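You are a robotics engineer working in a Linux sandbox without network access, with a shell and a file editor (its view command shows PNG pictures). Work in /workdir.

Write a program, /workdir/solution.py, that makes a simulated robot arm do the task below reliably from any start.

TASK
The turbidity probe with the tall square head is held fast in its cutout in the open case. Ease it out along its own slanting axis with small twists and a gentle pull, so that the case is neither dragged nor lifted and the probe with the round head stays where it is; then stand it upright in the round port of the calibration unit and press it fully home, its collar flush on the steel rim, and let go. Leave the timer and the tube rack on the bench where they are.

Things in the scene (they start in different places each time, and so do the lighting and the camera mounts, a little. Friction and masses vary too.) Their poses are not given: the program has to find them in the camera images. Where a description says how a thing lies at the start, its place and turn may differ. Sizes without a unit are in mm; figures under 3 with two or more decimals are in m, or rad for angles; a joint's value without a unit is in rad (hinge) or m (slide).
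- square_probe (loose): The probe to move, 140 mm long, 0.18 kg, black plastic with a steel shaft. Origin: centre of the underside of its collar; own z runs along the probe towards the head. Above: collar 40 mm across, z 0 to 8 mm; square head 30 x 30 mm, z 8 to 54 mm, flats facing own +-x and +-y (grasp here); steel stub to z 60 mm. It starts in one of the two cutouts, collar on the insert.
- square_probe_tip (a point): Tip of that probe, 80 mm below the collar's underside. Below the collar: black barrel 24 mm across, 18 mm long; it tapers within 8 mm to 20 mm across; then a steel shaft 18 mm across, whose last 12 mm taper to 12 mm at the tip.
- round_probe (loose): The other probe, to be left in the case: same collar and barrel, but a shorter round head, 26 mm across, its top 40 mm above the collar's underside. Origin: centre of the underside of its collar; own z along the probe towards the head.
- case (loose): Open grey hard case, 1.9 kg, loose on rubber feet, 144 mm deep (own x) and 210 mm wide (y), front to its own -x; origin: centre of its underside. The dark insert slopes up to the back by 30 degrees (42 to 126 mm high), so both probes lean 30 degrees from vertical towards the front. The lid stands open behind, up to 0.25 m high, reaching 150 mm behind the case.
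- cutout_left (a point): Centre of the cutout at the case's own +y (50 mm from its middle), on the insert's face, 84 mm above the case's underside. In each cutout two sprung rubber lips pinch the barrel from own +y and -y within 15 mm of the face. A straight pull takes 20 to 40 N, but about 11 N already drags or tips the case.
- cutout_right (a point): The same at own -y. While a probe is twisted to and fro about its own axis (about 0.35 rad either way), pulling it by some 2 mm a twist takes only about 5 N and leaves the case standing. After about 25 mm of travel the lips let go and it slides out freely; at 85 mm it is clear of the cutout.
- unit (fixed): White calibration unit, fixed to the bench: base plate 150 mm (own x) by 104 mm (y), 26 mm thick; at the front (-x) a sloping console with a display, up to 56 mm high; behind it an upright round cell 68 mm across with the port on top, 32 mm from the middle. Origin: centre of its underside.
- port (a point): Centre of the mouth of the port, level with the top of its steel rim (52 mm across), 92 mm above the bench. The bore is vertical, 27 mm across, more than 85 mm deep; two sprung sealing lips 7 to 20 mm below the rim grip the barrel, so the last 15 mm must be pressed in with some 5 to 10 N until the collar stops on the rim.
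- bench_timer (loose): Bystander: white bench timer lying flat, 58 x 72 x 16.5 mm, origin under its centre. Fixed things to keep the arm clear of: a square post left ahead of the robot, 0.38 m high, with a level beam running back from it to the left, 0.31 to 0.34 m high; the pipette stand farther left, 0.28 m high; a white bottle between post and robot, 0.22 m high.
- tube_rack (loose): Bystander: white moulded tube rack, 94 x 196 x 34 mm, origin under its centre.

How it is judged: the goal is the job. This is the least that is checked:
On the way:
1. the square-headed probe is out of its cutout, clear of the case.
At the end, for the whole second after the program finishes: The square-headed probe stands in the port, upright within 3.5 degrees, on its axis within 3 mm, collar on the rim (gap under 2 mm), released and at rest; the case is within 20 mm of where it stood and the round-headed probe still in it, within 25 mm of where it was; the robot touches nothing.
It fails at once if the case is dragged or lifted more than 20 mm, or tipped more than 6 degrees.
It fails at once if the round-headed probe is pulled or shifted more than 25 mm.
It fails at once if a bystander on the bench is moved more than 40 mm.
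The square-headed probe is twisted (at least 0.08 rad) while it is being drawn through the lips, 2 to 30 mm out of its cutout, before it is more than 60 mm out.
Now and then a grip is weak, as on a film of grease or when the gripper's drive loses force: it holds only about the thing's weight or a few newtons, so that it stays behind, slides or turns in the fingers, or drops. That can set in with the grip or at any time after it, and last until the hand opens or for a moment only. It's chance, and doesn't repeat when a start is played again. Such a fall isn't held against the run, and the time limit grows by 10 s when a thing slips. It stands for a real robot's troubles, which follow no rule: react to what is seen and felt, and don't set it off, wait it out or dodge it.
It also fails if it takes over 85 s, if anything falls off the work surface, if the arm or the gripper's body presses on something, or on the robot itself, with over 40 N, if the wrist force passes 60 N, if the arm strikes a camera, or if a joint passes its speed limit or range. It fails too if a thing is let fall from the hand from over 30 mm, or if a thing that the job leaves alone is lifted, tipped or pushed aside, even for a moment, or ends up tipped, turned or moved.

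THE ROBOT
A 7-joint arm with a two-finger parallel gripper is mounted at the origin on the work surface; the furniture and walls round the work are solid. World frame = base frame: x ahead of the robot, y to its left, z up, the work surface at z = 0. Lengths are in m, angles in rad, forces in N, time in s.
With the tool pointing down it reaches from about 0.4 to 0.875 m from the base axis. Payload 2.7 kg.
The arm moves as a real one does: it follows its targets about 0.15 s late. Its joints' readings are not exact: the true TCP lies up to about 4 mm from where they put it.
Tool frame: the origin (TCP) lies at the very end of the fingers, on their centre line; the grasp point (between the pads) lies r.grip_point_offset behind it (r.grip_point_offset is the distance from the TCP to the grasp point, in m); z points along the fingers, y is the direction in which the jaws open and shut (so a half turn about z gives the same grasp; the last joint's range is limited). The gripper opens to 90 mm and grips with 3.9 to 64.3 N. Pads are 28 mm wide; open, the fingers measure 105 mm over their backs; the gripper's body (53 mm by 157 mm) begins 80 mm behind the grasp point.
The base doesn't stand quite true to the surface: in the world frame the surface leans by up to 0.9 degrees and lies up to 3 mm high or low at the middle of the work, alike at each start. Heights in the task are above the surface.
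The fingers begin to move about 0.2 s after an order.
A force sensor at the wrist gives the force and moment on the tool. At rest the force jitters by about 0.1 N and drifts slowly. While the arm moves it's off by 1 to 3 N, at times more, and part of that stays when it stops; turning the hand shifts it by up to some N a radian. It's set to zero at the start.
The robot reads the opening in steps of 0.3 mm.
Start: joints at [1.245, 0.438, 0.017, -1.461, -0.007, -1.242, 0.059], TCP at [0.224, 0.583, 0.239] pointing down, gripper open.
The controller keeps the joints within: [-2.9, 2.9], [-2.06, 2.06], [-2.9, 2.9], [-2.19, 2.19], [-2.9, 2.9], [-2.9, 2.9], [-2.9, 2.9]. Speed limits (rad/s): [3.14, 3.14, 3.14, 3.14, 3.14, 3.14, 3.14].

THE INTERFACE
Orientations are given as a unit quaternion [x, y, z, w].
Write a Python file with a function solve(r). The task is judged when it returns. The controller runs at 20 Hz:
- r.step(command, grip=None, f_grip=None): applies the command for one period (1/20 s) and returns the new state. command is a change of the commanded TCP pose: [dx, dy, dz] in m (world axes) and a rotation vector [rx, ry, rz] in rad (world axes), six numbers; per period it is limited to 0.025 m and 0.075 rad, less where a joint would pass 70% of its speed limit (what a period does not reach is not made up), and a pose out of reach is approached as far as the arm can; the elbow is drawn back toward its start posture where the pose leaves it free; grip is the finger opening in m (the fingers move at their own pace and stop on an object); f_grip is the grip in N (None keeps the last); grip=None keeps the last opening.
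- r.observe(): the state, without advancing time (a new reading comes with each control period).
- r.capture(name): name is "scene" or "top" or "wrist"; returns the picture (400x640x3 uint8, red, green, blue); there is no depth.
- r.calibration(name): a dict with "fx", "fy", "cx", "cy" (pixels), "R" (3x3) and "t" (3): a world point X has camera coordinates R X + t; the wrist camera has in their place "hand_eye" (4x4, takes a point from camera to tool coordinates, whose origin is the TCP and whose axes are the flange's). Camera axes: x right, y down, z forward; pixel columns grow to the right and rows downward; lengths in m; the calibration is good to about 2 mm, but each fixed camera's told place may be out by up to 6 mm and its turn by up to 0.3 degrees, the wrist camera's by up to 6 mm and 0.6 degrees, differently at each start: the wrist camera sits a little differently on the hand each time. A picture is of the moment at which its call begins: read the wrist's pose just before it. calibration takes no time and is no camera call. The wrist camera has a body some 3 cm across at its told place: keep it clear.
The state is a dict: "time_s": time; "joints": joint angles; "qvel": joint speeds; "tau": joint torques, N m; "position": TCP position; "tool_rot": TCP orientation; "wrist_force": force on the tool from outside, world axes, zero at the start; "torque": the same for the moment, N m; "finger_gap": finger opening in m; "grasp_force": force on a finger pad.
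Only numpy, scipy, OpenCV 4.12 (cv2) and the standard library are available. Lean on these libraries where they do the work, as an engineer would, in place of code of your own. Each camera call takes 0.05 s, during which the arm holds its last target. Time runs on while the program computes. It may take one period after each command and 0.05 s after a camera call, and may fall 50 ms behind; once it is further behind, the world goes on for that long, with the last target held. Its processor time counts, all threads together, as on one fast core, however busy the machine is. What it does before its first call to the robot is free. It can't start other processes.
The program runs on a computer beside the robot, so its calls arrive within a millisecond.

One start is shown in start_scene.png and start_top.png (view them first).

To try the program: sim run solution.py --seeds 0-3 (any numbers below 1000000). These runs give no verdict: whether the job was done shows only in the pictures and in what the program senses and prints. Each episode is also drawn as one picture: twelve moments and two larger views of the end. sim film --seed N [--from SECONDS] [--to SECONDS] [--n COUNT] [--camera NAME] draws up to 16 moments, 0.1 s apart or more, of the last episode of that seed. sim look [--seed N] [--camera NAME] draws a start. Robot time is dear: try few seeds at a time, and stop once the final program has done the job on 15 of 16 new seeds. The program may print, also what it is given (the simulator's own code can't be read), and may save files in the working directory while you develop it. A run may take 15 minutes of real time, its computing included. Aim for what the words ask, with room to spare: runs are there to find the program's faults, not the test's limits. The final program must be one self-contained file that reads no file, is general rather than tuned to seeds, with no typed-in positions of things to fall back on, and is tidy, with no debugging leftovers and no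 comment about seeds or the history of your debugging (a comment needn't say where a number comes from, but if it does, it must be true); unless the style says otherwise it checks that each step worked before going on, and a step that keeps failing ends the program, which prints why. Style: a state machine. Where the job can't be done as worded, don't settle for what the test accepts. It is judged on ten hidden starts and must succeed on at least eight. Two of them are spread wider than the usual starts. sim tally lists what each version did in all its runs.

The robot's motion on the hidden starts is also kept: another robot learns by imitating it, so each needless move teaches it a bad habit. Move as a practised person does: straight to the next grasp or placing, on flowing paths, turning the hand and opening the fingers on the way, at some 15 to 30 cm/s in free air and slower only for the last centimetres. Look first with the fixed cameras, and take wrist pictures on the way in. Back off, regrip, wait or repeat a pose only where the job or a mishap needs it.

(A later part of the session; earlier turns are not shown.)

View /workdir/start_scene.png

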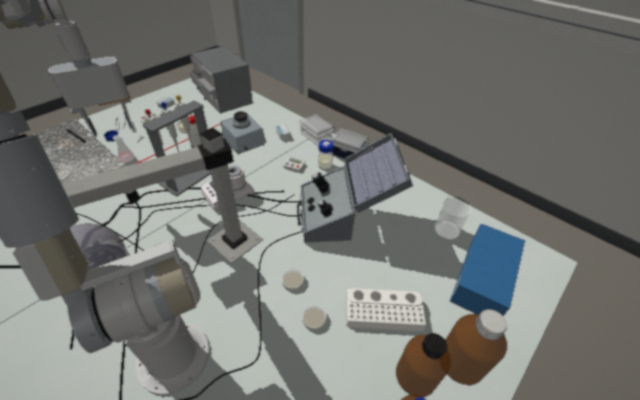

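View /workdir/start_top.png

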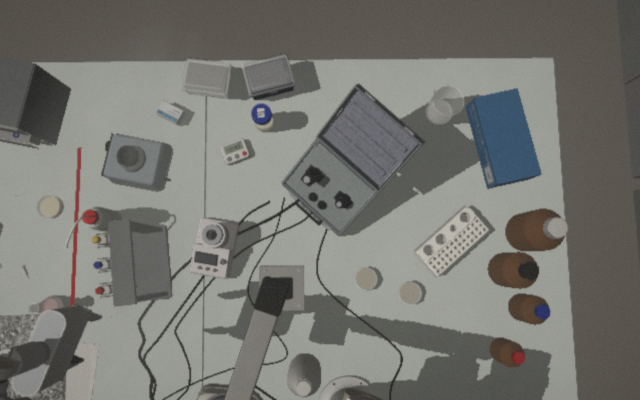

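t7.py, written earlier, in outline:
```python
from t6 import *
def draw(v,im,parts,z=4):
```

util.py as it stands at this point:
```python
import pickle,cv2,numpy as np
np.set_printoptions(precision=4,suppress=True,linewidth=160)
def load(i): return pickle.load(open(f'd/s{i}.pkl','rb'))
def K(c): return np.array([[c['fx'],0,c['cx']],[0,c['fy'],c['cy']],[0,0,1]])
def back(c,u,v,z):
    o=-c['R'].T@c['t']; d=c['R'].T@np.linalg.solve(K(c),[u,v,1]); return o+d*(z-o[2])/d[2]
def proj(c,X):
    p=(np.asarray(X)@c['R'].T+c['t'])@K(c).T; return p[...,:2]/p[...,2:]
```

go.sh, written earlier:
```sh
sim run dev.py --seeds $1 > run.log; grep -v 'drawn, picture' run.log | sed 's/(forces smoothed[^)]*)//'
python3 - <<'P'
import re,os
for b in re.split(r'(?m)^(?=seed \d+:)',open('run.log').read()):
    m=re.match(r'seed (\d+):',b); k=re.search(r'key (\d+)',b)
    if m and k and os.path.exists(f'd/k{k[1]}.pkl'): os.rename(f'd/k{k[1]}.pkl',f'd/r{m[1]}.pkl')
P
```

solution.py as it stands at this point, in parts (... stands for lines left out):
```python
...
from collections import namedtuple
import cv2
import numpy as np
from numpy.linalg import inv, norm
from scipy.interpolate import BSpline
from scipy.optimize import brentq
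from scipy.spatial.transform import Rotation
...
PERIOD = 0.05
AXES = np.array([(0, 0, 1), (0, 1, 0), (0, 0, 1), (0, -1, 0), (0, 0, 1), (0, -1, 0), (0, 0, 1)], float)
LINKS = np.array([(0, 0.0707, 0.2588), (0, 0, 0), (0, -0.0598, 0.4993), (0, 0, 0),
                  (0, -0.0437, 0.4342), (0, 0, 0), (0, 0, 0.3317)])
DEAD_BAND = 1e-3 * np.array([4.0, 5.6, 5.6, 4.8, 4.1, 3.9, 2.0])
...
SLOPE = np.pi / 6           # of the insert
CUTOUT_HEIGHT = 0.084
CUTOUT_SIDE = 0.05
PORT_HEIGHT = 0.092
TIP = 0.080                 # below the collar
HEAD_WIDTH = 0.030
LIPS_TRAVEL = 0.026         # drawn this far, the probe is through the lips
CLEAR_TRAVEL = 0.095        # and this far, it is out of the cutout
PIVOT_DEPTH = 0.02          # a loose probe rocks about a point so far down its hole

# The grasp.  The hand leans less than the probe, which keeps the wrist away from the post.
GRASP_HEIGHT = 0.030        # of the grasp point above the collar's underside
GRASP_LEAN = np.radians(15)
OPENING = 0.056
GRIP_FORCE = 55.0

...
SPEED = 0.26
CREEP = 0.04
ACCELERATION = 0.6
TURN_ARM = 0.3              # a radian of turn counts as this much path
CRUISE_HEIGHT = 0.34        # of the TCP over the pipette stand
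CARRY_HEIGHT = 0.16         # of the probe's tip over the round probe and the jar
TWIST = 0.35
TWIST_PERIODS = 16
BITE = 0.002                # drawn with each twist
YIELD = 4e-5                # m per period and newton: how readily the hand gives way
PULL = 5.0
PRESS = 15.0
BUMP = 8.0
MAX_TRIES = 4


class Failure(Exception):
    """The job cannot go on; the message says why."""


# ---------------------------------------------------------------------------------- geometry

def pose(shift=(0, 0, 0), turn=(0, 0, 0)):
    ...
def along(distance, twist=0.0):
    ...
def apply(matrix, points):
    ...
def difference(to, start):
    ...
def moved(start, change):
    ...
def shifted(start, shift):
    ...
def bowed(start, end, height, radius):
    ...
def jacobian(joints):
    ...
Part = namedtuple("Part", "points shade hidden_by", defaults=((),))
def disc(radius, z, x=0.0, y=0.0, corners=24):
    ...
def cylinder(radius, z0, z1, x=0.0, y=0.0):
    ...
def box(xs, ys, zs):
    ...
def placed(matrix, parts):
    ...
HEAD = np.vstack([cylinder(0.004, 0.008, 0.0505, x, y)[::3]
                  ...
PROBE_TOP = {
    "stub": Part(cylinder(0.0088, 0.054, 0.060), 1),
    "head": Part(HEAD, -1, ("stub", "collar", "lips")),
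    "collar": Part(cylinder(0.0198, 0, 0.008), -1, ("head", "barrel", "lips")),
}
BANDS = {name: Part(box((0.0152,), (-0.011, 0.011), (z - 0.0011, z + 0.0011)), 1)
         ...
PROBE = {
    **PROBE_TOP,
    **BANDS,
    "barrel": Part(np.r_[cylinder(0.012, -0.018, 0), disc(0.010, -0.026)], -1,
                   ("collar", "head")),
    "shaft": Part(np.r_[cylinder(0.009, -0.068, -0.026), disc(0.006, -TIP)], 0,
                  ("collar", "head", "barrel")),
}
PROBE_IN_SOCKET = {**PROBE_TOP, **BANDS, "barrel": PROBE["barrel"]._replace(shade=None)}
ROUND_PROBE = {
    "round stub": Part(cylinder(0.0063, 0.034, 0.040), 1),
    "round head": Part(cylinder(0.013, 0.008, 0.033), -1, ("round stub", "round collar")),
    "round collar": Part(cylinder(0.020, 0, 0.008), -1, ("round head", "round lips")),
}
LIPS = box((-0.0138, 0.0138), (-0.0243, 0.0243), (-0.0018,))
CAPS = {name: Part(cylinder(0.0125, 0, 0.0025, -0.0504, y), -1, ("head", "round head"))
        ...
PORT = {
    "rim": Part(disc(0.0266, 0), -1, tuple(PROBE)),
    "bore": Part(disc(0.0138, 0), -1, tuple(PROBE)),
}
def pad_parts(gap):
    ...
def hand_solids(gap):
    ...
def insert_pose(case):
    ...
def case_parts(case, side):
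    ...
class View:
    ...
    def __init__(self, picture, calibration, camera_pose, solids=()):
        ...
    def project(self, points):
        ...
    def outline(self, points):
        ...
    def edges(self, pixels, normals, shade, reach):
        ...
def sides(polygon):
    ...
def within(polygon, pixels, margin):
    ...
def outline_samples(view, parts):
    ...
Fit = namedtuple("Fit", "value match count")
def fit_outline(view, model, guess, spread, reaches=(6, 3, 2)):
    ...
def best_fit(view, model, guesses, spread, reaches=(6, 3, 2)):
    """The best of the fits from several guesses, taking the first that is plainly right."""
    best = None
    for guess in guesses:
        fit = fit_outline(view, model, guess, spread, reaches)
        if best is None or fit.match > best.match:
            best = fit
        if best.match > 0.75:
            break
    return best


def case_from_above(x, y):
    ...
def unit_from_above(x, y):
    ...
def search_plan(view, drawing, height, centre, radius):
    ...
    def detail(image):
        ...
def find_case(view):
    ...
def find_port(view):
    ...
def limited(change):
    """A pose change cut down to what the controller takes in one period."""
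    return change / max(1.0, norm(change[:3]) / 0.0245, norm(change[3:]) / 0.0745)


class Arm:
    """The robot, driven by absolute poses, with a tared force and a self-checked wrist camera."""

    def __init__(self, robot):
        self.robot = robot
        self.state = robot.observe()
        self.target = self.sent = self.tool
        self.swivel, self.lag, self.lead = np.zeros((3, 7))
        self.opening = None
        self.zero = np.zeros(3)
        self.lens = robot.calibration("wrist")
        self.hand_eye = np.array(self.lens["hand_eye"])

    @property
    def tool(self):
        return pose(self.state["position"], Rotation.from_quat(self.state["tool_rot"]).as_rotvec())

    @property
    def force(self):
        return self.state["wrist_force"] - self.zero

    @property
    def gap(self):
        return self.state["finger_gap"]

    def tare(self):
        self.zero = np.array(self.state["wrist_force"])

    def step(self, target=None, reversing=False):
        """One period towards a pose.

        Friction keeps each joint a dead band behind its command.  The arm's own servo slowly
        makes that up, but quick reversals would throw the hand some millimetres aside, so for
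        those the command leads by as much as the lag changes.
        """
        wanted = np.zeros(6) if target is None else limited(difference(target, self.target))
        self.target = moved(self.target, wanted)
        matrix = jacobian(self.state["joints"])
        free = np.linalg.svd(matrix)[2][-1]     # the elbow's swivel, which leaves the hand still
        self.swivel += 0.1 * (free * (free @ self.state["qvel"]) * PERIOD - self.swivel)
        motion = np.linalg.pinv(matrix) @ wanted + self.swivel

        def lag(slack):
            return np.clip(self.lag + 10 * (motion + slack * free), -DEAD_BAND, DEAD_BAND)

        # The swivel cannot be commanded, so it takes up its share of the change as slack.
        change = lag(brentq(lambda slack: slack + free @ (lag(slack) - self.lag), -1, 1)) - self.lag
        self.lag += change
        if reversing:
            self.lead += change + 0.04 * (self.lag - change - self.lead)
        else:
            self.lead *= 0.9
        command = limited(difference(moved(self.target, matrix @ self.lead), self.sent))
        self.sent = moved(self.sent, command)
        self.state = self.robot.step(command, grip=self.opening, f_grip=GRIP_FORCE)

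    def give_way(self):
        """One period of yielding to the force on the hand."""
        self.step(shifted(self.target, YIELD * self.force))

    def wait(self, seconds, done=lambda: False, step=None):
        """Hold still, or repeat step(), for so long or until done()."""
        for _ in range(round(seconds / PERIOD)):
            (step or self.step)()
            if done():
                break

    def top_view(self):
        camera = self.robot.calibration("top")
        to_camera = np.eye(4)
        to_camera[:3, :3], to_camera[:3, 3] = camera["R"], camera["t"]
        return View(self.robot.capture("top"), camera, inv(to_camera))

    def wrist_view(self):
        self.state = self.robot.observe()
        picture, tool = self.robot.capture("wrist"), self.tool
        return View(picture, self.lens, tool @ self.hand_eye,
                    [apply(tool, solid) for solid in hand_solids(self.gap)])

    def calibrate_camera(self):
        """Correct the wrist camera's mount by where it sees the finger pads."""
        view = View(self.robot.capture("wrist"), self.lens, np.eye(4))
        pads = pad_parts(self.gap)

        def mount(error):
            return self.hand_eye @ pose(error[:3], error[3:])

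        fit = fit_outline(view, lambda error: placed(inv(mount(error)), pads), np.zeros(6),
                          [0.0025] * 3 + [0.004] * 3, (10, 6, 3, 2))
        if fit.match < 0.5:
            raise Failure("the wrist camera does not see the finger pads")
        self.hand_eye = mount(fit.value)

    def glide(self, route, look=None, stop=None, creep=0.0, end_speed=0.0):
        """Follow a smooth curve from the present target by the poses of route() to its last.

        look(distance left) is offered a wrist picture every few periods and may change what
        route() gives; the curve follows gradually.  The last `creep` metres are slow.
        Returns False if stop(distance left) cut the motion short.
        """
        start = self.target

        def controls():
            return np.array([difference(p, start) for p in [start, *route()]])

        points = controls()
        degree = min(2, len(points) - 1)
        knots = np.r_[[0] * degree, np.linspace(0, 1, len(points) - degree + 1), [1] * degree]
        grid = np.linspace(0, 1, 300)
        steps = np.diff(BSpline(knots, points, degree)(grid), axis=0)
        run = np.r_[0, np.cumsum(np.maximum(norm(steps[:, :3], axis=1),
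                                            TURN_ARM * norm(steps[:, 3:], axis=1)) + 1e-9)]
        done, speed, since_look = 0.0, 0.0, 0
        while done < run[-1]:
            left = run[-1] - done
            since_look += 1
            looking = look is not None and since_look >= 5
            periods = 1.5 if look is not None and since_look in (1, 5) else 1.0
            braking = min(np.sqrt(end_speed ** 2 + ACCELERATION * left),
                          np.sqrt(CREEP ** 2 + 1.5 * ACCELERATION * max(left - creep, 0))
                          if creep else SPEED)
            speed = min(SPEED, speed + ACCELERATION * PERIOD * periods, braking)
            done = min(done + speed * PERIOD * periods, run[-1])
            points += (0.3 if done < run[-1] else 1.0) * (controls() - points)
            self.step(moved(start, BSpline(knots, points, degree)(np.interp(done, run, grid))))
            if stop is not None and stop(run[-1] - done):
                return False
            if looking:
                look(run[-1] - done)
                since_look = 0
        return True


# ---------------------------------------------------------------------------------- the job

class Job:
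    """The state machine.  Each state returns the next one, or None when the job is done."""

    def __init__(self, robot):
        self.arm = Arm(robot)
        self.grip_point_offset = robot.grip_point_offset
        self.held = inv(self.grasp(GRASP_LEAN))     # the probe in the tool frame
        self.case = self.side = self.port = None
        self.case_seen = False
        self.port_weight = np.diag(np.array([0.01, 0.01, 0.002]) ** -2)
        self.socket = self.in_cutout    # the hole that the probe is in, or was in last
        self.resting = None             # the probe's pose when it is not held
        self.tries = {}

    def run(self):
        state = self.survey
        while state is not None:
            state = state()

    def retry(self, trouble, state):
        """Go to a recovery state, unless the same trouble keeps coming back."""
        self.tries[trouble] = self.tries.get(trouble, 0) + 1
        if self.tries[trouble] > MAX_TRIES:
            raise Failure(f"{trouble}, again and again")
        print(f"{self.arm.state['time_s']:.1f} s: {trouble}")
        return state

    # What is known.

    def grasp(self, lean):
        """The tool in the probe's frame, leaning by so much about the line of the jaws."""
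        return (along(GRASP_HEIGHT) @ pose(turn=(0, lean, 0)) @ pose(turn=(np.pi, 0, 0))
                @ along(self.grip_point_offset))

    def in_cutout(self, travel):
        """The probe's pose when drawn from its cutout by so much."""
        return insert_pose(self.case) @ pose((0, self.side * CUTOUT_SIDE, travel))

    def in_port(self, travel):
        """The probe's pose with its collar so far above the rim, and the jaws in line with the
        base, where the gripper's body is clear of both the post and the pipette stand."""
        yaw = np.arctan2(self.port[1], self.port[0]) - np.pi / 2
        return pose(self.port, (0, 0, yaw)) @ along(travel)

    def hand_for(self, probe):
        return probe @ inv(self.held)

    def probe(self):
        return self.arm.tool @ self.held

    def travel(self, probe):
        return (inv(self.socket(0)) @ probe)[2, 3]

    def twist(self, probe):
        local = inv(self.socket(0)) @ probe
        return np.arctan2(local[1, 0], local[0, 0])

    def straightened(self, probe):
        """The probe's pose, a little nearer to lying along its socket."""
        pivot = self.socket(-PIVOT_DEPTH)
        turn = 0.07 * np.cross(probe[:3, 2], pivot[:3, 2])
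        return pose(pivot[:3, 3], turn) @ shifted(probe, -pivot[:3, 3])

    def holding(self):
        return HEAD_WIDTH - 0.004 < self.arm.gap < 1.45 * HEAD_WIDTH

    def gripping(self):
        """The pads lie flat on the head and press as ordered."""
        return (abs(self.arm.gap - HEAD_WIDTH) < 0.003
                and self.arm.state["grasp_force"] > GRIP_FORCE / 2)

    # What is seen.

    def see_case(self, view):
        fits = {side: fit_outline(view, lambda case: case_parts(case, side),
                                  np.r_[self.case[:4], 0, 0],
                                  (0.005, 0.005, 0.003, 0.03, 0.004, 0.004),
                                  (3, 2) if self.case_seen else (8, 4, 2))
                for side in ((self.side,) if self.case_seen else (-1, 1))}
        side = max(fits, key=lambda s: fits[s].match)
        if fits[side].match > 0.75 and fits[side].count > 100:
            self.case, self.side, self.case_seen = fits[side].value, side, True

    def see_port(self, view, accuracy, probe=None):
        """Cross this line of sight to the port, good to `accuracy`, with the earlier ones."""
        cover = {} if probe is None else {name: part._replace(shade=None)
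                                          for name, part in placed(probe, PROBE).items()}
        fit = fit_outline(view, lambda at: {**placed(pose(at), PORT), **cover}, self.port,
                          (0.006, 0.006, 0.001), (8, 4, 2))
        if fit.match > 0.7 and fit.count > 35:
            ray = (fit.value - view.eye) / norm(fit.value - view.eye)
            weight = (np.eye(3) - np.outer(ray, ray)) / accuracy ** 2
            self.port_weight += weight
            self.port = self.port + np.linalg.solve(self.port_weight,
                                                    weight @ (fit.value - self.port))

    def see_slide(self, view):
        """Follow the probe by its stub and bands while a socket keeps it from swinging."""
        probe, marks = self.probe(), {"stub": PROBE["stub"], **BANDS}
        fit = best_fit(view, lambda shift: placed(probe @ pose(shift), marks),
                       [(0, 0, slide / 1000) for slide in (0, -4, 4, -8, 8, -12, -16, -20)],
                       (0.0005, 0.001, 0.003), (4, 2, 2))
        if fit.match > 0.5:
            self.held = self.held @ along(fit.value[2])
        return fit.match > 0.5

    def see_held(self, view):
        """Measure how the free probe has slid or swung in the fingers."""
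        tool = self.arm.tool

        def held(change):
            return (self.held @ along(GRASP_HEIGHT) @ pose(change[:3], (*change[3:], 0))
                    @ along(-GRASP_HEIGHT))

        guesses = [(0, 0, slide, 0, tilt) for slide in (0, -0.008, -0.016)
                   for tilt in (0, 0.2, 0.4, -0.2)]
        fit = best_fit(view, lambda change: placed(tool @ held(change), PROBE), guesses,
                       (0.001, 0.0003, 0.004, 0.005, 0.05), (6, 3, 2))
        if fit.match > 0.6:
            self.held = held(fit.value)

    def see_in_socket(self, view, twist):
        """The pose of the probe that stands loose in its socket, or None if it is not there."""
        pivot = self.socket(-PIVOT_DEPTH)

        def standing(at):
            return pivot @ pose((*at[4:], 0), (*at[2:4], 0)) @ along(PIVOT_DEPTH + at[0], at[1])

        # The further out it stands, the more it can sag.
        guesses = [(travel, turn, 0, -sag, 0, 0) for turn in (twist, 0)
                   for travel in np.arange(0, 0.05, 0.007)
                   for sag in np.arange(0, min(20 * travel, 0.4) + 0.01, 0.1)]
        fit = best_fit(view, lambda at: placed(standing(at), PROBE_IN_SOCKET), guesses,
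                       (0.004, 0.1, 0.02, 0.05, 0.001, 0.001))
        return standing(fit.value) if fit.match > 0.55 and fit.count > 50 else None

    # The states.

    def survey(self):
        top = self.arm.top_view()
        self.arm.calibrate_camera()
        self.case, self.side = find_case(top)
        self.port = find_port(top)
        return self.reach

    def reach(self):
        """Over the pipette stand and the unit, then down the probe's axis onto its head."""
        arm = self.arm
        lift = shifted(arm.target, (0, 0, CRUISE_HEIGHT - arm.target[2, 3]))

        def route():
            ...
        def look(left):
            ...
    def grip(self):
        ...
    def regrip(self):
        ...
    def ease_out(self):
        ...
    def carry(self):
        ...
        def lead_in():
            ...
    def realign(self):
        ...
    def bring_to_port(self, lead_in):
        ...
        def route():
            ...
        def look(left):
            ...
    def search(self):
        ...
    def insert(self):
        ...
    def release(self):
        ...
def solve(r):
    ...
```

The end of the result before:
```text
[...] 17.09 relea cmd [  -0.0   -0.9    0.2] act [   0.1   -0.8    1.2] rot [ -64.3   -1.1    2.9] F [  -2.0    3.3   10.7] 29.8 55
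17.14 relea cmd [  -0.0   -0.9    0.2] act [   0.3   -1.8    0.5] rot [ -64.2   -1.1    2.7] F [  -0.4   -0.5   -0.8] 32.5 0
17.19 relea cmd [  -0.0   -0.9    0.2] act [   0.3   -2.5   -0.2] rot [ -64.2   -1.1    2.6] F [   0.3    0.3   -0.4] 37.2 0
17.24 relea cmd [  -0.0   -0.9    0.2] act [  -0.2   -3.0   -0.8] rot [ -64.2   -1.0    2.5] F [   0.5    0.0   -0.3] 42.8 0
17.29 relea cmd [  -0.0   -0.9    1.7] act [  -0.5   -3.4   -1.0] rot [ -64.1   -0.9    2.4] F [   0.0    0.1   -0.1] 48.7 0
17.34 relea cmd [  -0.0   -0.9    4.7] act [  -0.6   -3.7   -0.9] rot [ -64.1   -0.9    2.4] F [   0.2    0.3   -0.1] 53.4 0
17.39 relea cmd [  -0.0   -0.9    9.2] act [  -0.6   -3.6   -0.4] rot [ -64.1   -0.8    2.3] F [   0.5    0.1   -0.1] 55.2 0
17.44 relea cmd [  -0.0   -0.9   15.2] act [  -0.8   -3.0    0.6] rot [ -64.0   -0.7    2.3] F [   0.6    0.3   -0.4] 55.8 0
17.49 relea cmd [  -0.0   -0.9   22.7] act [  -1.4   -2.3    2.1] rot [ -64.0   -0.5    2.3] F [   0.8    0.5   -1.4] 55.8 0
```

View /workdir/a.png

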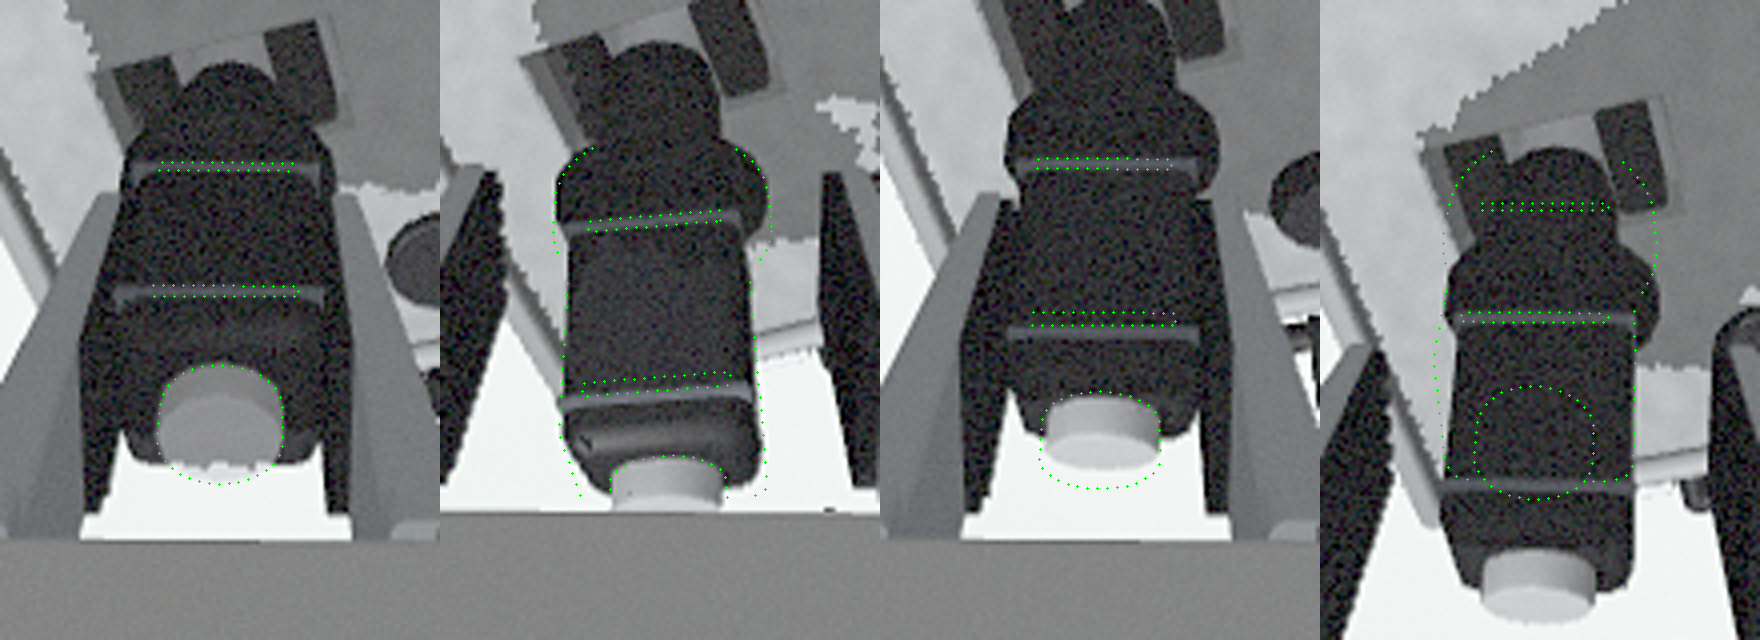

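```bash
cd /workdir; cp d/r2.pkl d/r302.pkl; python3 - <<'E'
from t7 import *
o=[]
for sd,i,tw in((302,25,-.35),(302,27,-.3),(201,23,.35),(201,25,.33),(1,23,.35)):
    D=pickle.load(open(f'd/r{sd}.pkl','rb'));j=Job.__new__(Job); j.case=D['case'];j.side=D['side'];pivot=j.in_cutout(0)
    v,_=view(D,i)
    m=lambda at:placed(pivot @ pose((*at[4:], 0), (*at[2:4], 0)) @ along(at[0], at[1]),PROBE_IN_SOCKET)
    fs=[fit_outline(v,m,(t,tw,0,-s,-.002,0),(0.004, 0.1, 0.02, 0.06, 0.002, 0.001)) for t in(.014,.021,.028) for s in(.2,.3,.4,.5)]
    f=max(fs,key=lambda f:f.match);print(f.value*1000,f[1:],np.array([g.match for g in fs]));o.append(draw(v,D['I'][i][2],m(f.value)))
cv2.imwrite('a.png',np.hstack(o))
E
```

View /workdir/a.png

```text
[  27.16 -249.05  -49.7  -289.87   -0.49    0.9 ] (0.7034482758620689, 102) [0.24 0.19 0.16 0.13 0.32 0.25 0.55 0.5  0.7  0.54 0.21 0.26]
[  22.9  -349.73  -31.92 -396.28   -0.57    1.94] (0.4716981132075472, 75) [0.26 0.2  0.16 0.18 0.2  0.28 0.47 0.39 0.3  0.42 0.19 0.19]
[  20.48  343.05   35.7  -381.84   -2.02   -1.59] (0.9027777777777778, 130) [0.25 0.28 0.36 0.88 0.31 0.88 0.89 0.9  0.83 0.84 0.32 0.08]
[  20.44  346.12   40.66 -361.69   -2.6    -1.74] (0.7987804878048781, 131) [0.23 0.19 0.06 0.53 0.24 0.79 0.8  0.79 0.75 0.76 0.12 0.13]
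[  21.54  330.96   29.64 -349.3    -2.1    -1.58] (0.8843537414965986, 130) [0.24 0.25 0.3  0.85 0.44 0.88 0.88 0.86 0.84 0.86 0.3  0.16]
```

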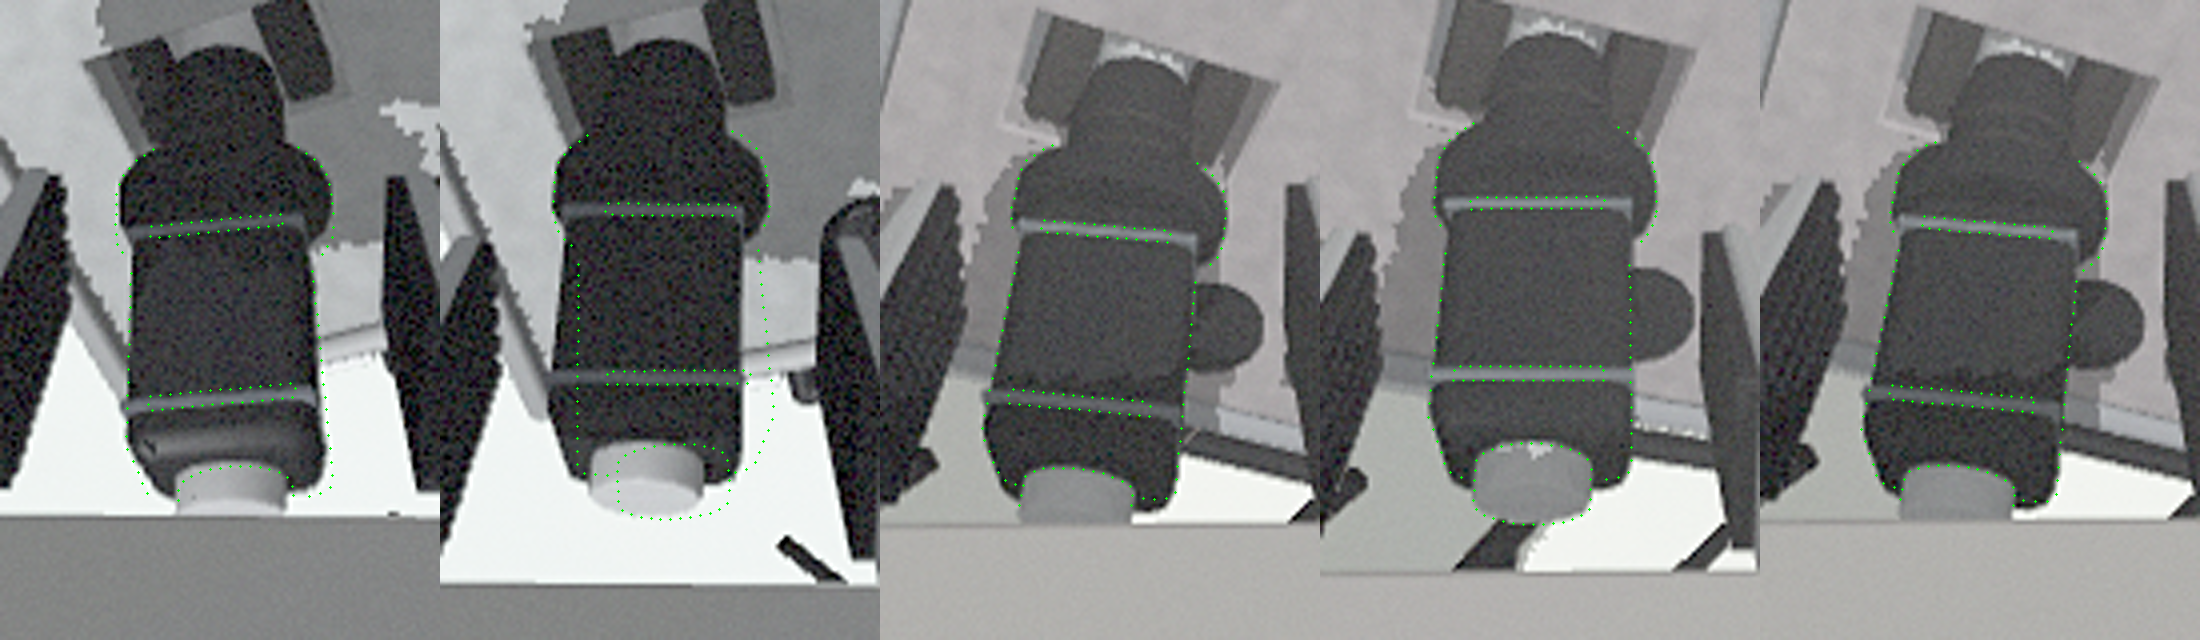

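```bash
cd /workdir; python3 - <<'E'
from t7 import *
import time
o=[]
for sd,i,tw in((302,25,-.35),(302,27,-.3),(201,23,.35),(201,25,.33),(1,23,.35)):
    D=pickle.load(open(f'd/r{sd}.pkl','rb'));j=Job.__new__(Job); j.case=D['case'];j.side=D['side'];pivot=j.in_cutout(0)
    v,_=view(D,i);t0=time.time()
    m=lambda at:placed(pivot @ pose((*at[4:], 0), (*at[2:4], 0)) @ along(at[0], at[1]),PROBE_IN_SOCKET)
    fs=[fit_outline(v,m,(t,tw,0,-s,-.002,0),(0.005, 0.15, 0.06, 0.1, 0.002, 0.002),(10,6,4,3,2,2)) for t in(.014,.021,.028) for s in(.15,.3,.45,.6)]
    f=max(fs,key=lambda f:f.match);print(f.value*1000,f[1:],np.array([g.match for g in fs]),time.time()-t0);o.append(draw(v,D['I'][i][2],m(f.value)))
cv2.imwrite('a.png',np.hstack(o))
E
```

View /workdir/a.png

```text
[  22.37 -223.46 -100.92 -372.09   -1.88    0.59] (0.9219858156028369, 130) [0.25 0.33 0.44 0.48 0.34 0.91 0.92 0.48 0.89 0.9  0.24 0.18] 0.18116474151611328
[  23.   -234.68  -99.95 -359.98   -1.56    0.43] (0.8136645962732919, 131) [0.29 0.36 0.52 0.43 0.36 0.81 0.5  0.51 0.38 0.81 0.23 0.21] 0.18468213081359863
[  20.08  350.37   37.74 -383.4    -2.43   -1.62] (0.9027777777777778, 130) [0.25 0.25 0.9  0.89 0.26 0.88 0.89 0.9  0.88 0.89 0.33 0.36] 0.18268489837646484
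[  19.6   356.7    43.21 -373.98   -3.01   -1.86] (0.8170731707317073, 134) [0.23 0.26 0.81 0.82 0.25 0.8  0.82 0.31 0.79 0.79 0.22 0.28] 0.19704103469848633
[  21.22  336.45   31.17 -358.88   -2.05   -1.6 ] (0.8843537414965986, 130) [0.25 0.28 0.88 0.88 0.3  0.88 0.87 0.87 0.86 0.88 0.35 0.36] 0.18970799446105957
```

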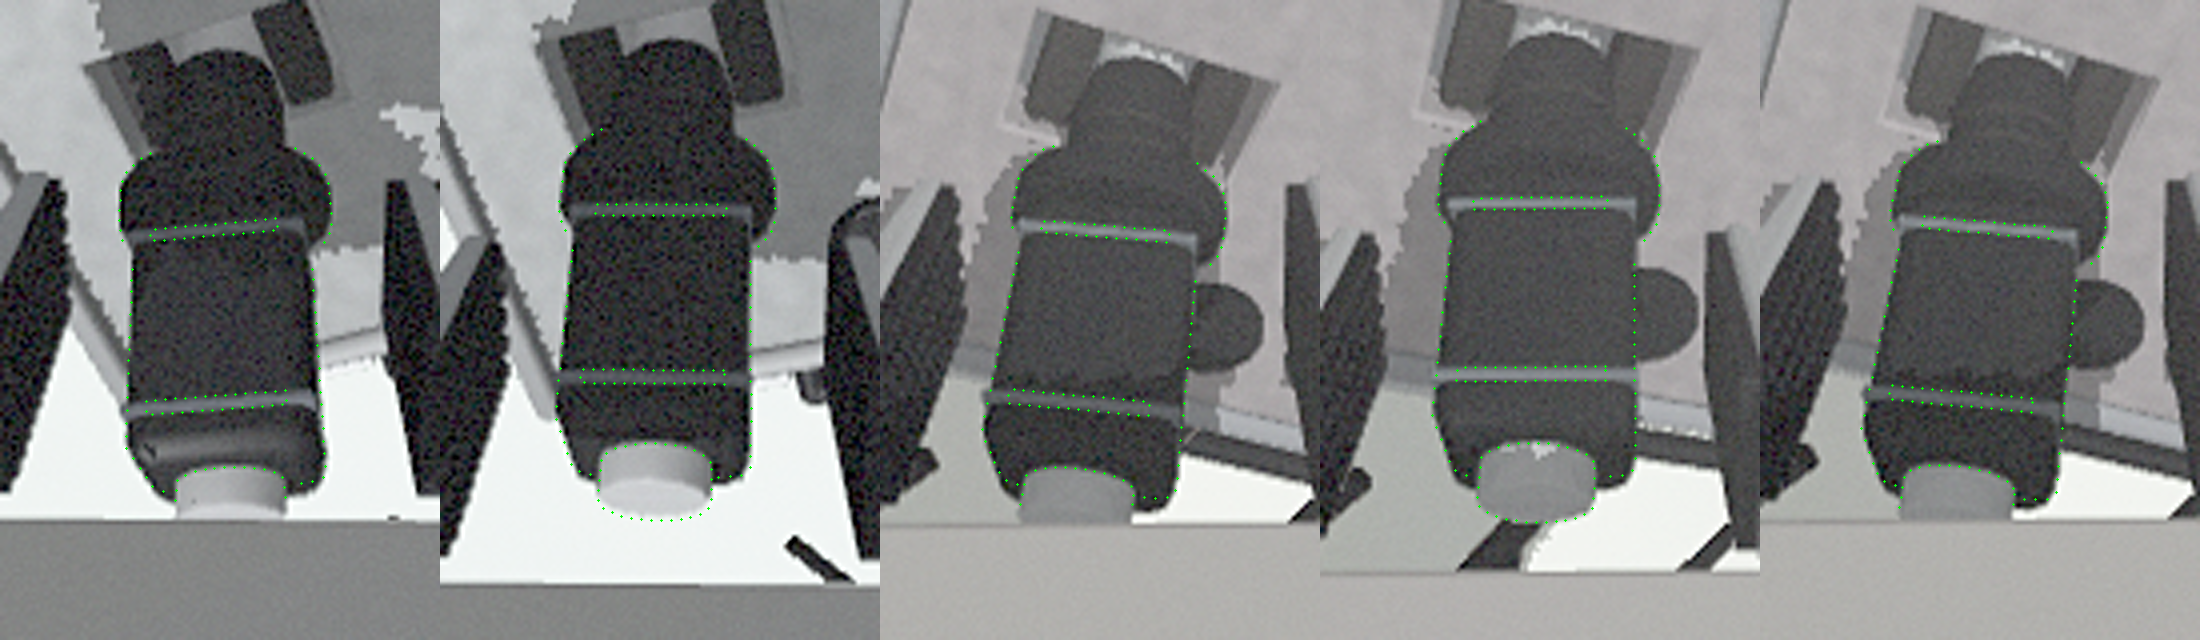

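```bash
cd /workdir; python3 - <<'E'
s=open('solution.py').read()
def rep(a,b):
    global s
    assert s.count(a)==1,a
    s=s.replace(a,b)
a=s.index("        pivot = self.socket(-PIVOT_DEPTH)\n\n        def standing");b=s.index("    # The states.")
s=s[:a]+'''
        def standing(at):
            return self.socket(0) @ pose((*at[4:], 0), (*at[2:4], 0)) @ along(at[0], at[1])

        def model(at):
            return placed(standing(at), PROBE_IN_SOCKET)

        guesses = [(travel, turn, 0, 0, 0, 0) for turn in (twist, 0)
                   for travel in (0, 0.007, 0.014, 0.021)]
        fit = best_fit(view, model, guesses, (0.004, 0.1, 0.005, 0.01, 0.001, 0.002), (8, 4, 2))
        if fit.match < GOOD_MATCH and self.socket == self.in_cutout:
            # Clear of the lips, it sags against the cutout's front edge.
            guesses = [(travel, twist, 0, -sag, -0.002, 0)
                       for travel in (0.021, 0.014, 0.028, 0.04) for sag in (0.35, 0.15, 0.5)]
            sagged = best_fit(view, model, guesses, (0.005, 0.15, 0.06, 0.1, 0.002, 0.002),
                              (10, 6, 4, 3, 2))
            fit = max(fit, sagged, key=lambda fit: fit.match)
        return standing(fit.value) if fit.match > 0.55 and fit.count > 50 else None

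'''+s[b:]
rep("pivot = self.socket(-PIVOT_DEPTH)","pivot = self.socket(0)")
rep("PIVOT_DEPTH = 0.02          # a loose probe rocks about a point so far down its hole\n","")
rep("if best.match > 0.75:","if best.match > GOOD_MATCH:")
rep("MAX_TRIES = 4\n","MAX_TRIES = 4\nGOOD_MATCH = 0.75           # share of an outline on edges that leaves no doubt\n")
open('solution.py','w').write(s)
E
bash go.sh 2-2; mv hook.py hook_off.py; bash go.sh 100-115 | grep -v printed; python3 summ.py $(seq 100 115)
```

```text
seed 2: ran (23.55 s, 0.1 s of it while the program computed)
  peaks : {'wrist_N': 15.72, 'joint_speed': 0.33}
  printed:
    12.0 s: the head slipped in the fingers
    key 27544 survey@0.0 reach@0.2 grip@4.1 ease_out@4.7 regrip@12.1 grip@13.2 ease_out@13.7 carry@16.1 insert@18.4 release@21.1
1 run
seed 100: ran (4.63 s, 0.08 s of it while the program computed)
  peaks : {'wrist_N': 1.58, 'joint_speed': 0.19}
    FAILURE the wrist camera does not find the square probe in the case
    key 25767 survey@0.0 reach@0.2
seed 101: ran (20.57 s, 0.07 s of it while the program computed)
  peaks : {'wrist_N': 20.1, 'joint_speed': 0.26}
    key 33342 survey@0.0 reach@0.2 grip@4.1 ease_out@4.7 carry@12.9 insert@15.4 release@18.2
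seed 102: ran (22.43 s, 0.08 s of it while the program computed)
  peaks : {'wrist_N': 24.11, 'joint_speed': 0.3}
    6.9 s: the head slipped in the fingers
    key 23803 survey@0.0 reach@0.2 grip@4.1 ease_out@4.6 regrip@6.9 grip@7.7 ease_out@8.2 carry@15.0 insert@17.3 release@20.0
seed 103: ran (19.4 s, 0.2 s of it while the program computed)
  peaks : {'wrist_N': 17.94, 'joint_speed': 0.32}
    key 27281 survey@0.0 reach@0.2 grip@3.9 ease_out@4.5 carry@11.9 insert@14.1 release@16.9
seed 104: ran (19.43 s, 0.13 s of it while the program computed)
  peaks : {'wrist_N': 18.12, 'joint_speed': 0.33}
    key 17597 survey@0.0 reach@0.2 grip@4.0 ease_out@4.5 carry@11.9 insert@14.1 release@17.0
seed 105: ran (19.11 s, 0.16 s of it while the program computed)
  peaks : {'wrist_N': 22.59, 'joint_speed': 0.29}
    key 54750 survey@0.0 reach@0.2 grip@3.9 ease_out@4.5 carry@11.9 insert@14.0 release@16.6
seed 106: ran (1.52 s, 0.12 s of it while the program computed)
  peaks : {'wrist_N': 0.02, 'joint_speed': 0.0}
    FAILURE the port is not in the top picture
    key 09931 survey@0.0
seed 107: ran (19.37 s, 0.17 s of it while the program computed)
  peaks : {'wrist_N': 22.87, 'joint_speed': 0.28}
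    key 83486 survey@0.0 reach@0.2 grip@4.0 ease_out@4.5 carry@11.9 insert@14.1 release@16.9
seed 108: ran (20.05 s, 0.15 s of it while the program computed)
  peaks : {'wrist_N': 18.32, 'joint_speed': 0.31}
    key 16648 survey@0.0 reach@0.2 grip@4.0 ease_out@4.5 carry@12.8 insert@14.9 release@17.6
seed 109: ran (22.0 s, 0.15 s of it while the program computed)
  peaks : {'wrist_N': 40.59, 'joint_speed': 0.3}
    15.4 s: the probe caught on the port's rim
    16.7 s: the probe caught on the port's rim
    18.0 s: the probe caught on the port's rim
    19.3 s: the probe caught on the port's rim
    FAILURE the probe caught on the port's rim, again and again
    key 98360 survey@0.0 reach@0.2 grip@4.1 ease_out@4.6 carry@12.9 insert@15.0 realign@15.4 insert@16.3 realign@16.7 insert@17.6 realign@18.0 insert@18.9 realign@19.3 insert@20.2
seed 110: ran (21.27 s, 0.17 s of it while the program computed)
  peaks : {'wrist_N': 37.91, 'joint_speed': 0.27}
    14.8 s: the probe caught on the port's rim
    16.1 s: the probe caught on the port's rim
    17.4 s: the probe caught on the port's rim
    18.7 s: the probe caught on the port's rim
    FAILURE the probe caught on the port's rim, again and again
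    key 46821 survey@0.0 reach@0.2 grip@4.1 ease_out@4.6 carry@12.0 insert@14.4 realign@14.8 insert@15.7 realign@16.1 insert@17.0 realign@17.4 insert@18.3 realign@18.7 insert@19.6
seed 111: ran (1.47 s, 0.07 s of it while the program computed)
  peaks : {'wrist_N': 0.02, 'joint_speed': 0.0}
    FAILURE the port is not in the top picture
    key 02516 survey@0.0
seed 112: ran (4.55 s, 0.1 s of it while the program computed)
  peaks : {'wrist_N': 1.38, 'joint_speed': 0.2}
    FAILURE the wrist camera does not find the square probe in the case
    key 65035 survey@0.0 reach@0.2
seed 113: ran (20.59 s, 0.09 s of it while the program computed)
  peaks : {'wrist_N': 25.02, 'joint_speed': 0.24}
    key 01694 survey@0.0 reach@0.2 grip@4.1 ease_out@4.7 carry@12.9 insert@15.4 release@18.2
seed 114: ran (20.98 s, 0.08 s of it while the program computed)
  peaks : {'wrist_N': 33.96, 'joint_speed': 0.23}
    14.5 s: the probe caught on the port's rim
    15.8 s: the probe caught on the port's rim
    17.1 s: the probe caught on the port's rim
    18.4 s: the probe caught on the port's rim
    FAILURE the probe caught on the port's rim, again and again
    key 85622 survey@0.0 reach@0.2 grip@4.2 ease_out@4.8 carry@11.3 insert@14.1 realign@14.5 insert@15.4 realign@15.8 insert@16.7 realign@17.1 insert@18.0 realign@18.4 insert@19.3
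seed 115: ran (18.36 s, 0.06 s of it while the program computed)
  peaks : {'wrist_N': 22.81, 'joint_speed': 0.27}
    key 17225 survey@0.0 reach@0.2 grip@3.9 ease_out@4.4 carry@11.0 insert@13.4 release@16.0
16 run
Traceback (most recent call last):
  File "/workdir/summ.py", line 8, in <module>
    f=np.array([l[0]['wrist_force']-l[3] for l in L if l[2]=='ease_out'])@F[:3,:3]
      ~~~~~~~~~~~~~~~~~~~~~~~~~~~~~~~~~~~~~~~~~~~~~~~~~~~~~~~~~~~~~~~~~~~^~~~~~~~~
ValueError: matmul: Input operand 1 has a mismatch in its core dimension 0, with gufunc signature (n?,k),(k,m?)->(n?,m?) (size 3 is different from 0)
```

```bash
cd /workdir; sed -i 's/    F=S.insert_pose(D\[.case.\])$/    if not any(l[2]=="ease_out" for l in L): continue\n&/' summ.py; python3 summ.py $(seq 100 115); for s in 100 112 106 111; do echo $s; python3 show.py $s f | grep -v see_port; done; for s in 109 110 114; do echo $s; python3 show.py $s f | grep _port | head -12; done; python3 - <<'E'
from util import *
o=[];w=[]
for s in(100,112,106,111,109,110,114,102):
    D=pickle.load(open(f'd/r{s}.pkl','rb')); im=D['I'][0][2][...,::-1].copy()
    if D['port'] is not None: cv2.circle(im,tuple(proj(D['cal']['top'],D['port']).astype(int)),14,(0,0,255))
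    o.append(cv2.resize(im[50:330,110:430],None,fx=1.5,fy=1.5))
cv2.imwrite('a.png',np.vstack([np.hstack(o[:4]),np.hstack(o[4:])]))
E
```

View /workdir/a.png

```text
101 tw 10 lat rms 1.8 max 4.3 pull mean 3.2 max 12.5 case [  0.6   0.4   0.3] | ins lat 2.1 seat [  0.2   1.4  -1.8] pz 90.6 final h -0.4 m 0.92
102 tw 11 lat rms 2.2 max 7.3 pull mean 2.0 max 11.5 case [  0.5   0.1   0.4] | ins lat 2.8 seat [ -0.0   1.5  -1.6] pz 90.4 final h 0.4 m 0.93
103 tw 9 lat rms 1.9 max 5.7 pull mean 3.5 max 8.6 case [ -0.3  -0.3  -0.1] | ins lat 2.9 seat [  0.7   1.5  -2.0] pz 90.1 final h -0.2 m 0.69
104 tw 9 lat rms 1.7 max 5.0 pull mean 3.5 max 9.6 case [ -0.3  -0.4  -0.1] | ins lat 2.7 seat [  0.1   0.9  -2.8] pz 91.9 final h -2.0 m 0.89
105 tw 9 lat rms 1.6 max 5.1 pull mean 2.9 max 10.4 case [  0.7   0.6   0.3] | ins lat 2.1 seat [  0.1   0.6  -0.9] pz 90.1 final h 0.6 m 0.92
107 tw 9 lat rms 2.1 max 5.6 pull mean 2.9 max 10.0 case [ -1.1  -0.8   0.1] | ins lat 4.4 seat [ -1.3   2.7  -3.1] pz 92.1 final h -0.2 m 0.91
108 tw 10 lat rms 1.6 max 5.0 pull mean 3.5 max 9.2 case [ -0.2  -0.3  -0.2] | ins lat 3.6 seat [ -0.3   1.7  -1.4] pz 90.3 final h 0.9 m 0.69
109 tw 10 lat rms 1.9 max 6.8 pull mean 3.4 max 13.6 case [  0.7   0.2   0.4] | ins lat 3.4 seat [  0.6  -0.5  76.3] pz 92.0 final h -0.0 m 0.98
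110 tw 9 lat rms 1.9 max 4.4 pull mean 3.3 max 9.5 case [  0.7   0.4   0.2] | ins lat 3.4 seat [  0.3   0.2  76.7] pz 92.0 final h 0.0 m 0.95
113 tw 10 lat rms 2.5 max 7.7 pull mean 2.2 max 10.0 case [  0.6   0.7   0.3] | ins lat 5.1 seat [  0.8   2.1  -2.6] pz 91.5 final h -0.7 m 0.94
114 tw 8 lat rms 3.1 max 8.2 pull mean 2.3 max 9.7 case [  0.2   1.2   0.2] | ins lat 3.5 seat [  0.9  -0.5  76.3] pz 92.0 final h 0.0 m 0.95
115 tw 8 lat rms 2.0 max 5.5 pull mean 2.9 max 10.8 case [ -1.5  -1.0   0.2] | ins lat 2.6 seat [ -0.2   1.4  -0.1] pz 88.6 final h 1.8 m 0.93
100
1 0.05 calibrate_camera [ 0.5566 -3.0677 -0.7676  1.1008  0.1192 -2.864 ] 0.93 134
1 0.05 find_case [ 615.7867   56.0322   83.9999 -918.1279   -0.0002   -0.0001] 0.96 66
1 0.05 find_case [ 615.8388   55.9167   84.     -917.7556   -0.        0.    ] 0.70 47
1 0.05 find_port [556.0594 275.69    92.0003] 1.00 14
7 1.93 see_case [ 615.8878   58.9363   81.1639 -942.8475   -0.1746   -0.6656] 0.65 99
7 1.93 see_case [ 615.0876   59.3495   82.7342 -945.492     0.288    -0.3191] 0.51 73
8 2.23 see_case [ 615.5341   59.4524   81.7753 -946.4834   -0.0122   -0.3344] 0.68 106
8 2.23 see_case [ 615.1815   59.6169   82.2828 -942.772     0.4368   -0.1818] 0.62 85
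9 2.53 see_case [ 616.6134   60.0243   80.596  -940.2242   -0.2613    0.1176] 0.63 101
9 2.53 see_case [ 615.6225   60.135    81.7665 -942.2939    0.5041   -0.5013] 0.58 90
10 2.83 see_case [ 617.7667   60.9694   80.2321 -941.9179   -0.3528    0.1672] 0.64 107
10 2.83 see_case [ 617.2823   60.7148   81.7926 -941.6609    0.2422   -0.3406] 0.46 76
11 3.13 see_case [ 619.1367   60.9788   80.8522 -943.4101   -0.9017   -0.5775] 0.59 113
11 3.13 see_case [ 618.335    62.5552   81.4289 -937.367     0.2035   -0.1048] 0.33 61
112
1 0.05 calibrate_camera [-3.0196  0.9422  0.8399 -0.431  -1.2081  1.8986] 0.92 133
1 0.05 find_case [ 569.327    93.2271   83.9999 -939.0906    0.       -0.    ] 0.69 48
1 0.05 find_case [ 569.5435   93.2785   83.9998 -946.1661   -0.0001   -0.0001] 0.94 63
1 0.05 find_port [558.8305 302.6546  92.0003] 1.00 14
7 1.95 see_case [ 566.9643   86.303    84.2975 -955.1238    0.0307   -0.0886] 0.52 77
7 1.95 see_case [ 568.3363   88.6671   84.4167 -941.4698    0.1191   -0.3644] 0.72 105
8 2.25 see_case [ 567.1805   85.9508   83.4291 -952.1214    0.1166   -0.2259] 0.58 90
8 2.25 see_case [ 568.6171   88.3824   84.2857 -940.2117    0.3383   -0.3667] 0.74 108
9 2.55 see_case [ 567.5499   87.2532   83.9327 -943.4863   -0.0035   -0.3419] 0.46 76
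9 2.55 see_case [ 568.434    86.769    82.0458 -945.7093    0.2534    0.4302] 0.73 103
10 2.85 see_case [ 568.6247   87.5766   83.0783 -941.4058   -0.0038   -0.4683] 0.44 76
10 2.85 see_case [ 568.5332   85.6303   80.3876 -952.6488    0.3533    0.2557] 0.71 122
11 3.15 see_case [ 568.8643   87.2759   80.9785 -940.801    -0.1892   -0.4438] 0.48 97
11 3.15 see_case [ 569.3596   87.1095   80.7764 -938.3993   -1.4511    0.6794] 0.72 144
106
1 0.05 calibrate_camera [-0.8242  0.3909  1.5909  0.0959  2.1552 -1.3502] 0.87 127
1 0.05 find_case [ 566.3551   42.0277   83.9999 -868.7622    0.0001   -0.0001] 0.68 50
1 0.05 find_case [ 567.4373   42.0237   83.9999 -868.6991   -0.        0.    ] 0.93 66
1 0.05 find_port [549.7246 332.6445  92.0002] 0.36 5
1 0.05 find_port [524.9778 499.2354  92.    ] 0.00 0
1 0.05 find_port [824.9813 400.7164  92.    ] 0.00 0
1 0.05 find_port [634.7906 396.4558  92.    ] 0.00 0
1 0.05 find_port [ 632.2354 -307.0222   92.    ] 0.00 0
111
1 0.05 calibrate_camera [-0.9935 -1.1202 -0.3967 -0.0521  0.1037  0.4375] 0.92 132
1 0.05 find_case [ 571.2384   20.7764   83.9998 -645.5725    0.       -0.0001] 0.68 50
1 0.05 find_case [ 571.4158   20.9098   83.9996 -645.0409    0.       -0.    ] 0.93 68
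1 0.05 find_port [586.2654 243.3688  91.9997] 0.50 7
1 0.05 find_port [821.1908 385.7394  92.    ] 0.00 0
1 0.05 find_port [ 751.7906 -285.4558   92.    ] 0.00 0
1 0.05 find_port [588.0358 119.7148  92.    ] 0.21 3
1 0.05 find_port [640.7906 393.4558  92.    ] 0.00 0
109
1 0.05 find_port [498.7701 298.0553  91.9999] 1.00 14
2 0.44 see_port [502.9443 293.7312  92.2297] 0.24 9
3 0.74 see_port [493.7614 299.6452  91.8589] 0.25 16
4 1.04 see_port [495.8498 299.0552  91.9447] 0.35 22
5 1.34 see_port [494.2942 299.3534  91.9711] 0.37 23
6 1.64 see_port [497.6807 297.7717  91.966 ] 0.33 21
7 1.94 see_port [499.6116 297.4879  91.9939] 0.31 21
8 2.24 see_port [498.9026 297.0617  91.9978] 0.24 17
30 14.34 see_port [504.098  306.2882  92.057 ] 0.91 29
31 14.64 see_port [499.2477 294.5951  91.9819] 0.30 24
32 14.94 see_port [498.6467 295.2801  91.974 ] 0.27 21
34 15.69 see_port [496.6939 296.4801  92.0306] 0.25 19
110
1 0.05 find_port [551.7149 316.2527  92.0002] 1.00 14
2 0.44 see_port [554.8848 324.7891  91.8034] 0.27 16
3 0.74 see_port [549.7327 315.6472  91.988 ] 0.27 18
4 1.04 see_port [548.738  315.5904  91.9887] 0.22 14
5 1.34 see_port [549.6686 317.6785  91.9763] 0.30 19
6 1.64 see_port [550.706  314.0578  92.0472] 0.30 20
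7 1.94 see_port [549.5609 315.9039  92.0042] 0.23 16
8 2.24 see_port [549.8815 317.5777  92.0182] 0.30 22
29 13.49 see_port [549.5688 315.4661  92.0049] 0.10 6
30 13.87 see_port [551.2963 314.8018  91.9993] 0.27 20
31 14.17 see_port [549.3667 314.4406  92.0039] 0.26 20
33 15.02 see_port [549.9243 314.4241  92.0406] 0.28 22
114
1 0.05 find_port [396.9291 371.9276  92.    ] 1.00 14
2 0.43 see_port [398.9462 373.961   91.975 ] 0.03 2
3 0.73 see_port [395.2076 368.5459  92.0587] 0.11 7
4 1.03 see_port [396.8454 371.8306  91.9998] 0.21 13
5 1.33 see_port [394.8944 374.5413  91.9758] 0.30 17
6 1.63 see_port [395.0126 374.076   91.9851] 0.37 21
7 1.93 see_port [394.7507 370.6109  92.0402] 0.28 18
8 2.23 see_port [394.7898 372.3822  92.021 ] 0.20 3
30 13.38 see_port [396.0306 370.3984  91.9934] 0.32 11
31 13.68 see_port [395.2425 371.9141  91.9876] 0.24 18
32 13.98 see_port [396.2704 369.901   91.9627] 0.29 22
34 14.73 see_port [397.0863 369.2996  91.8949] 0.25 20
```

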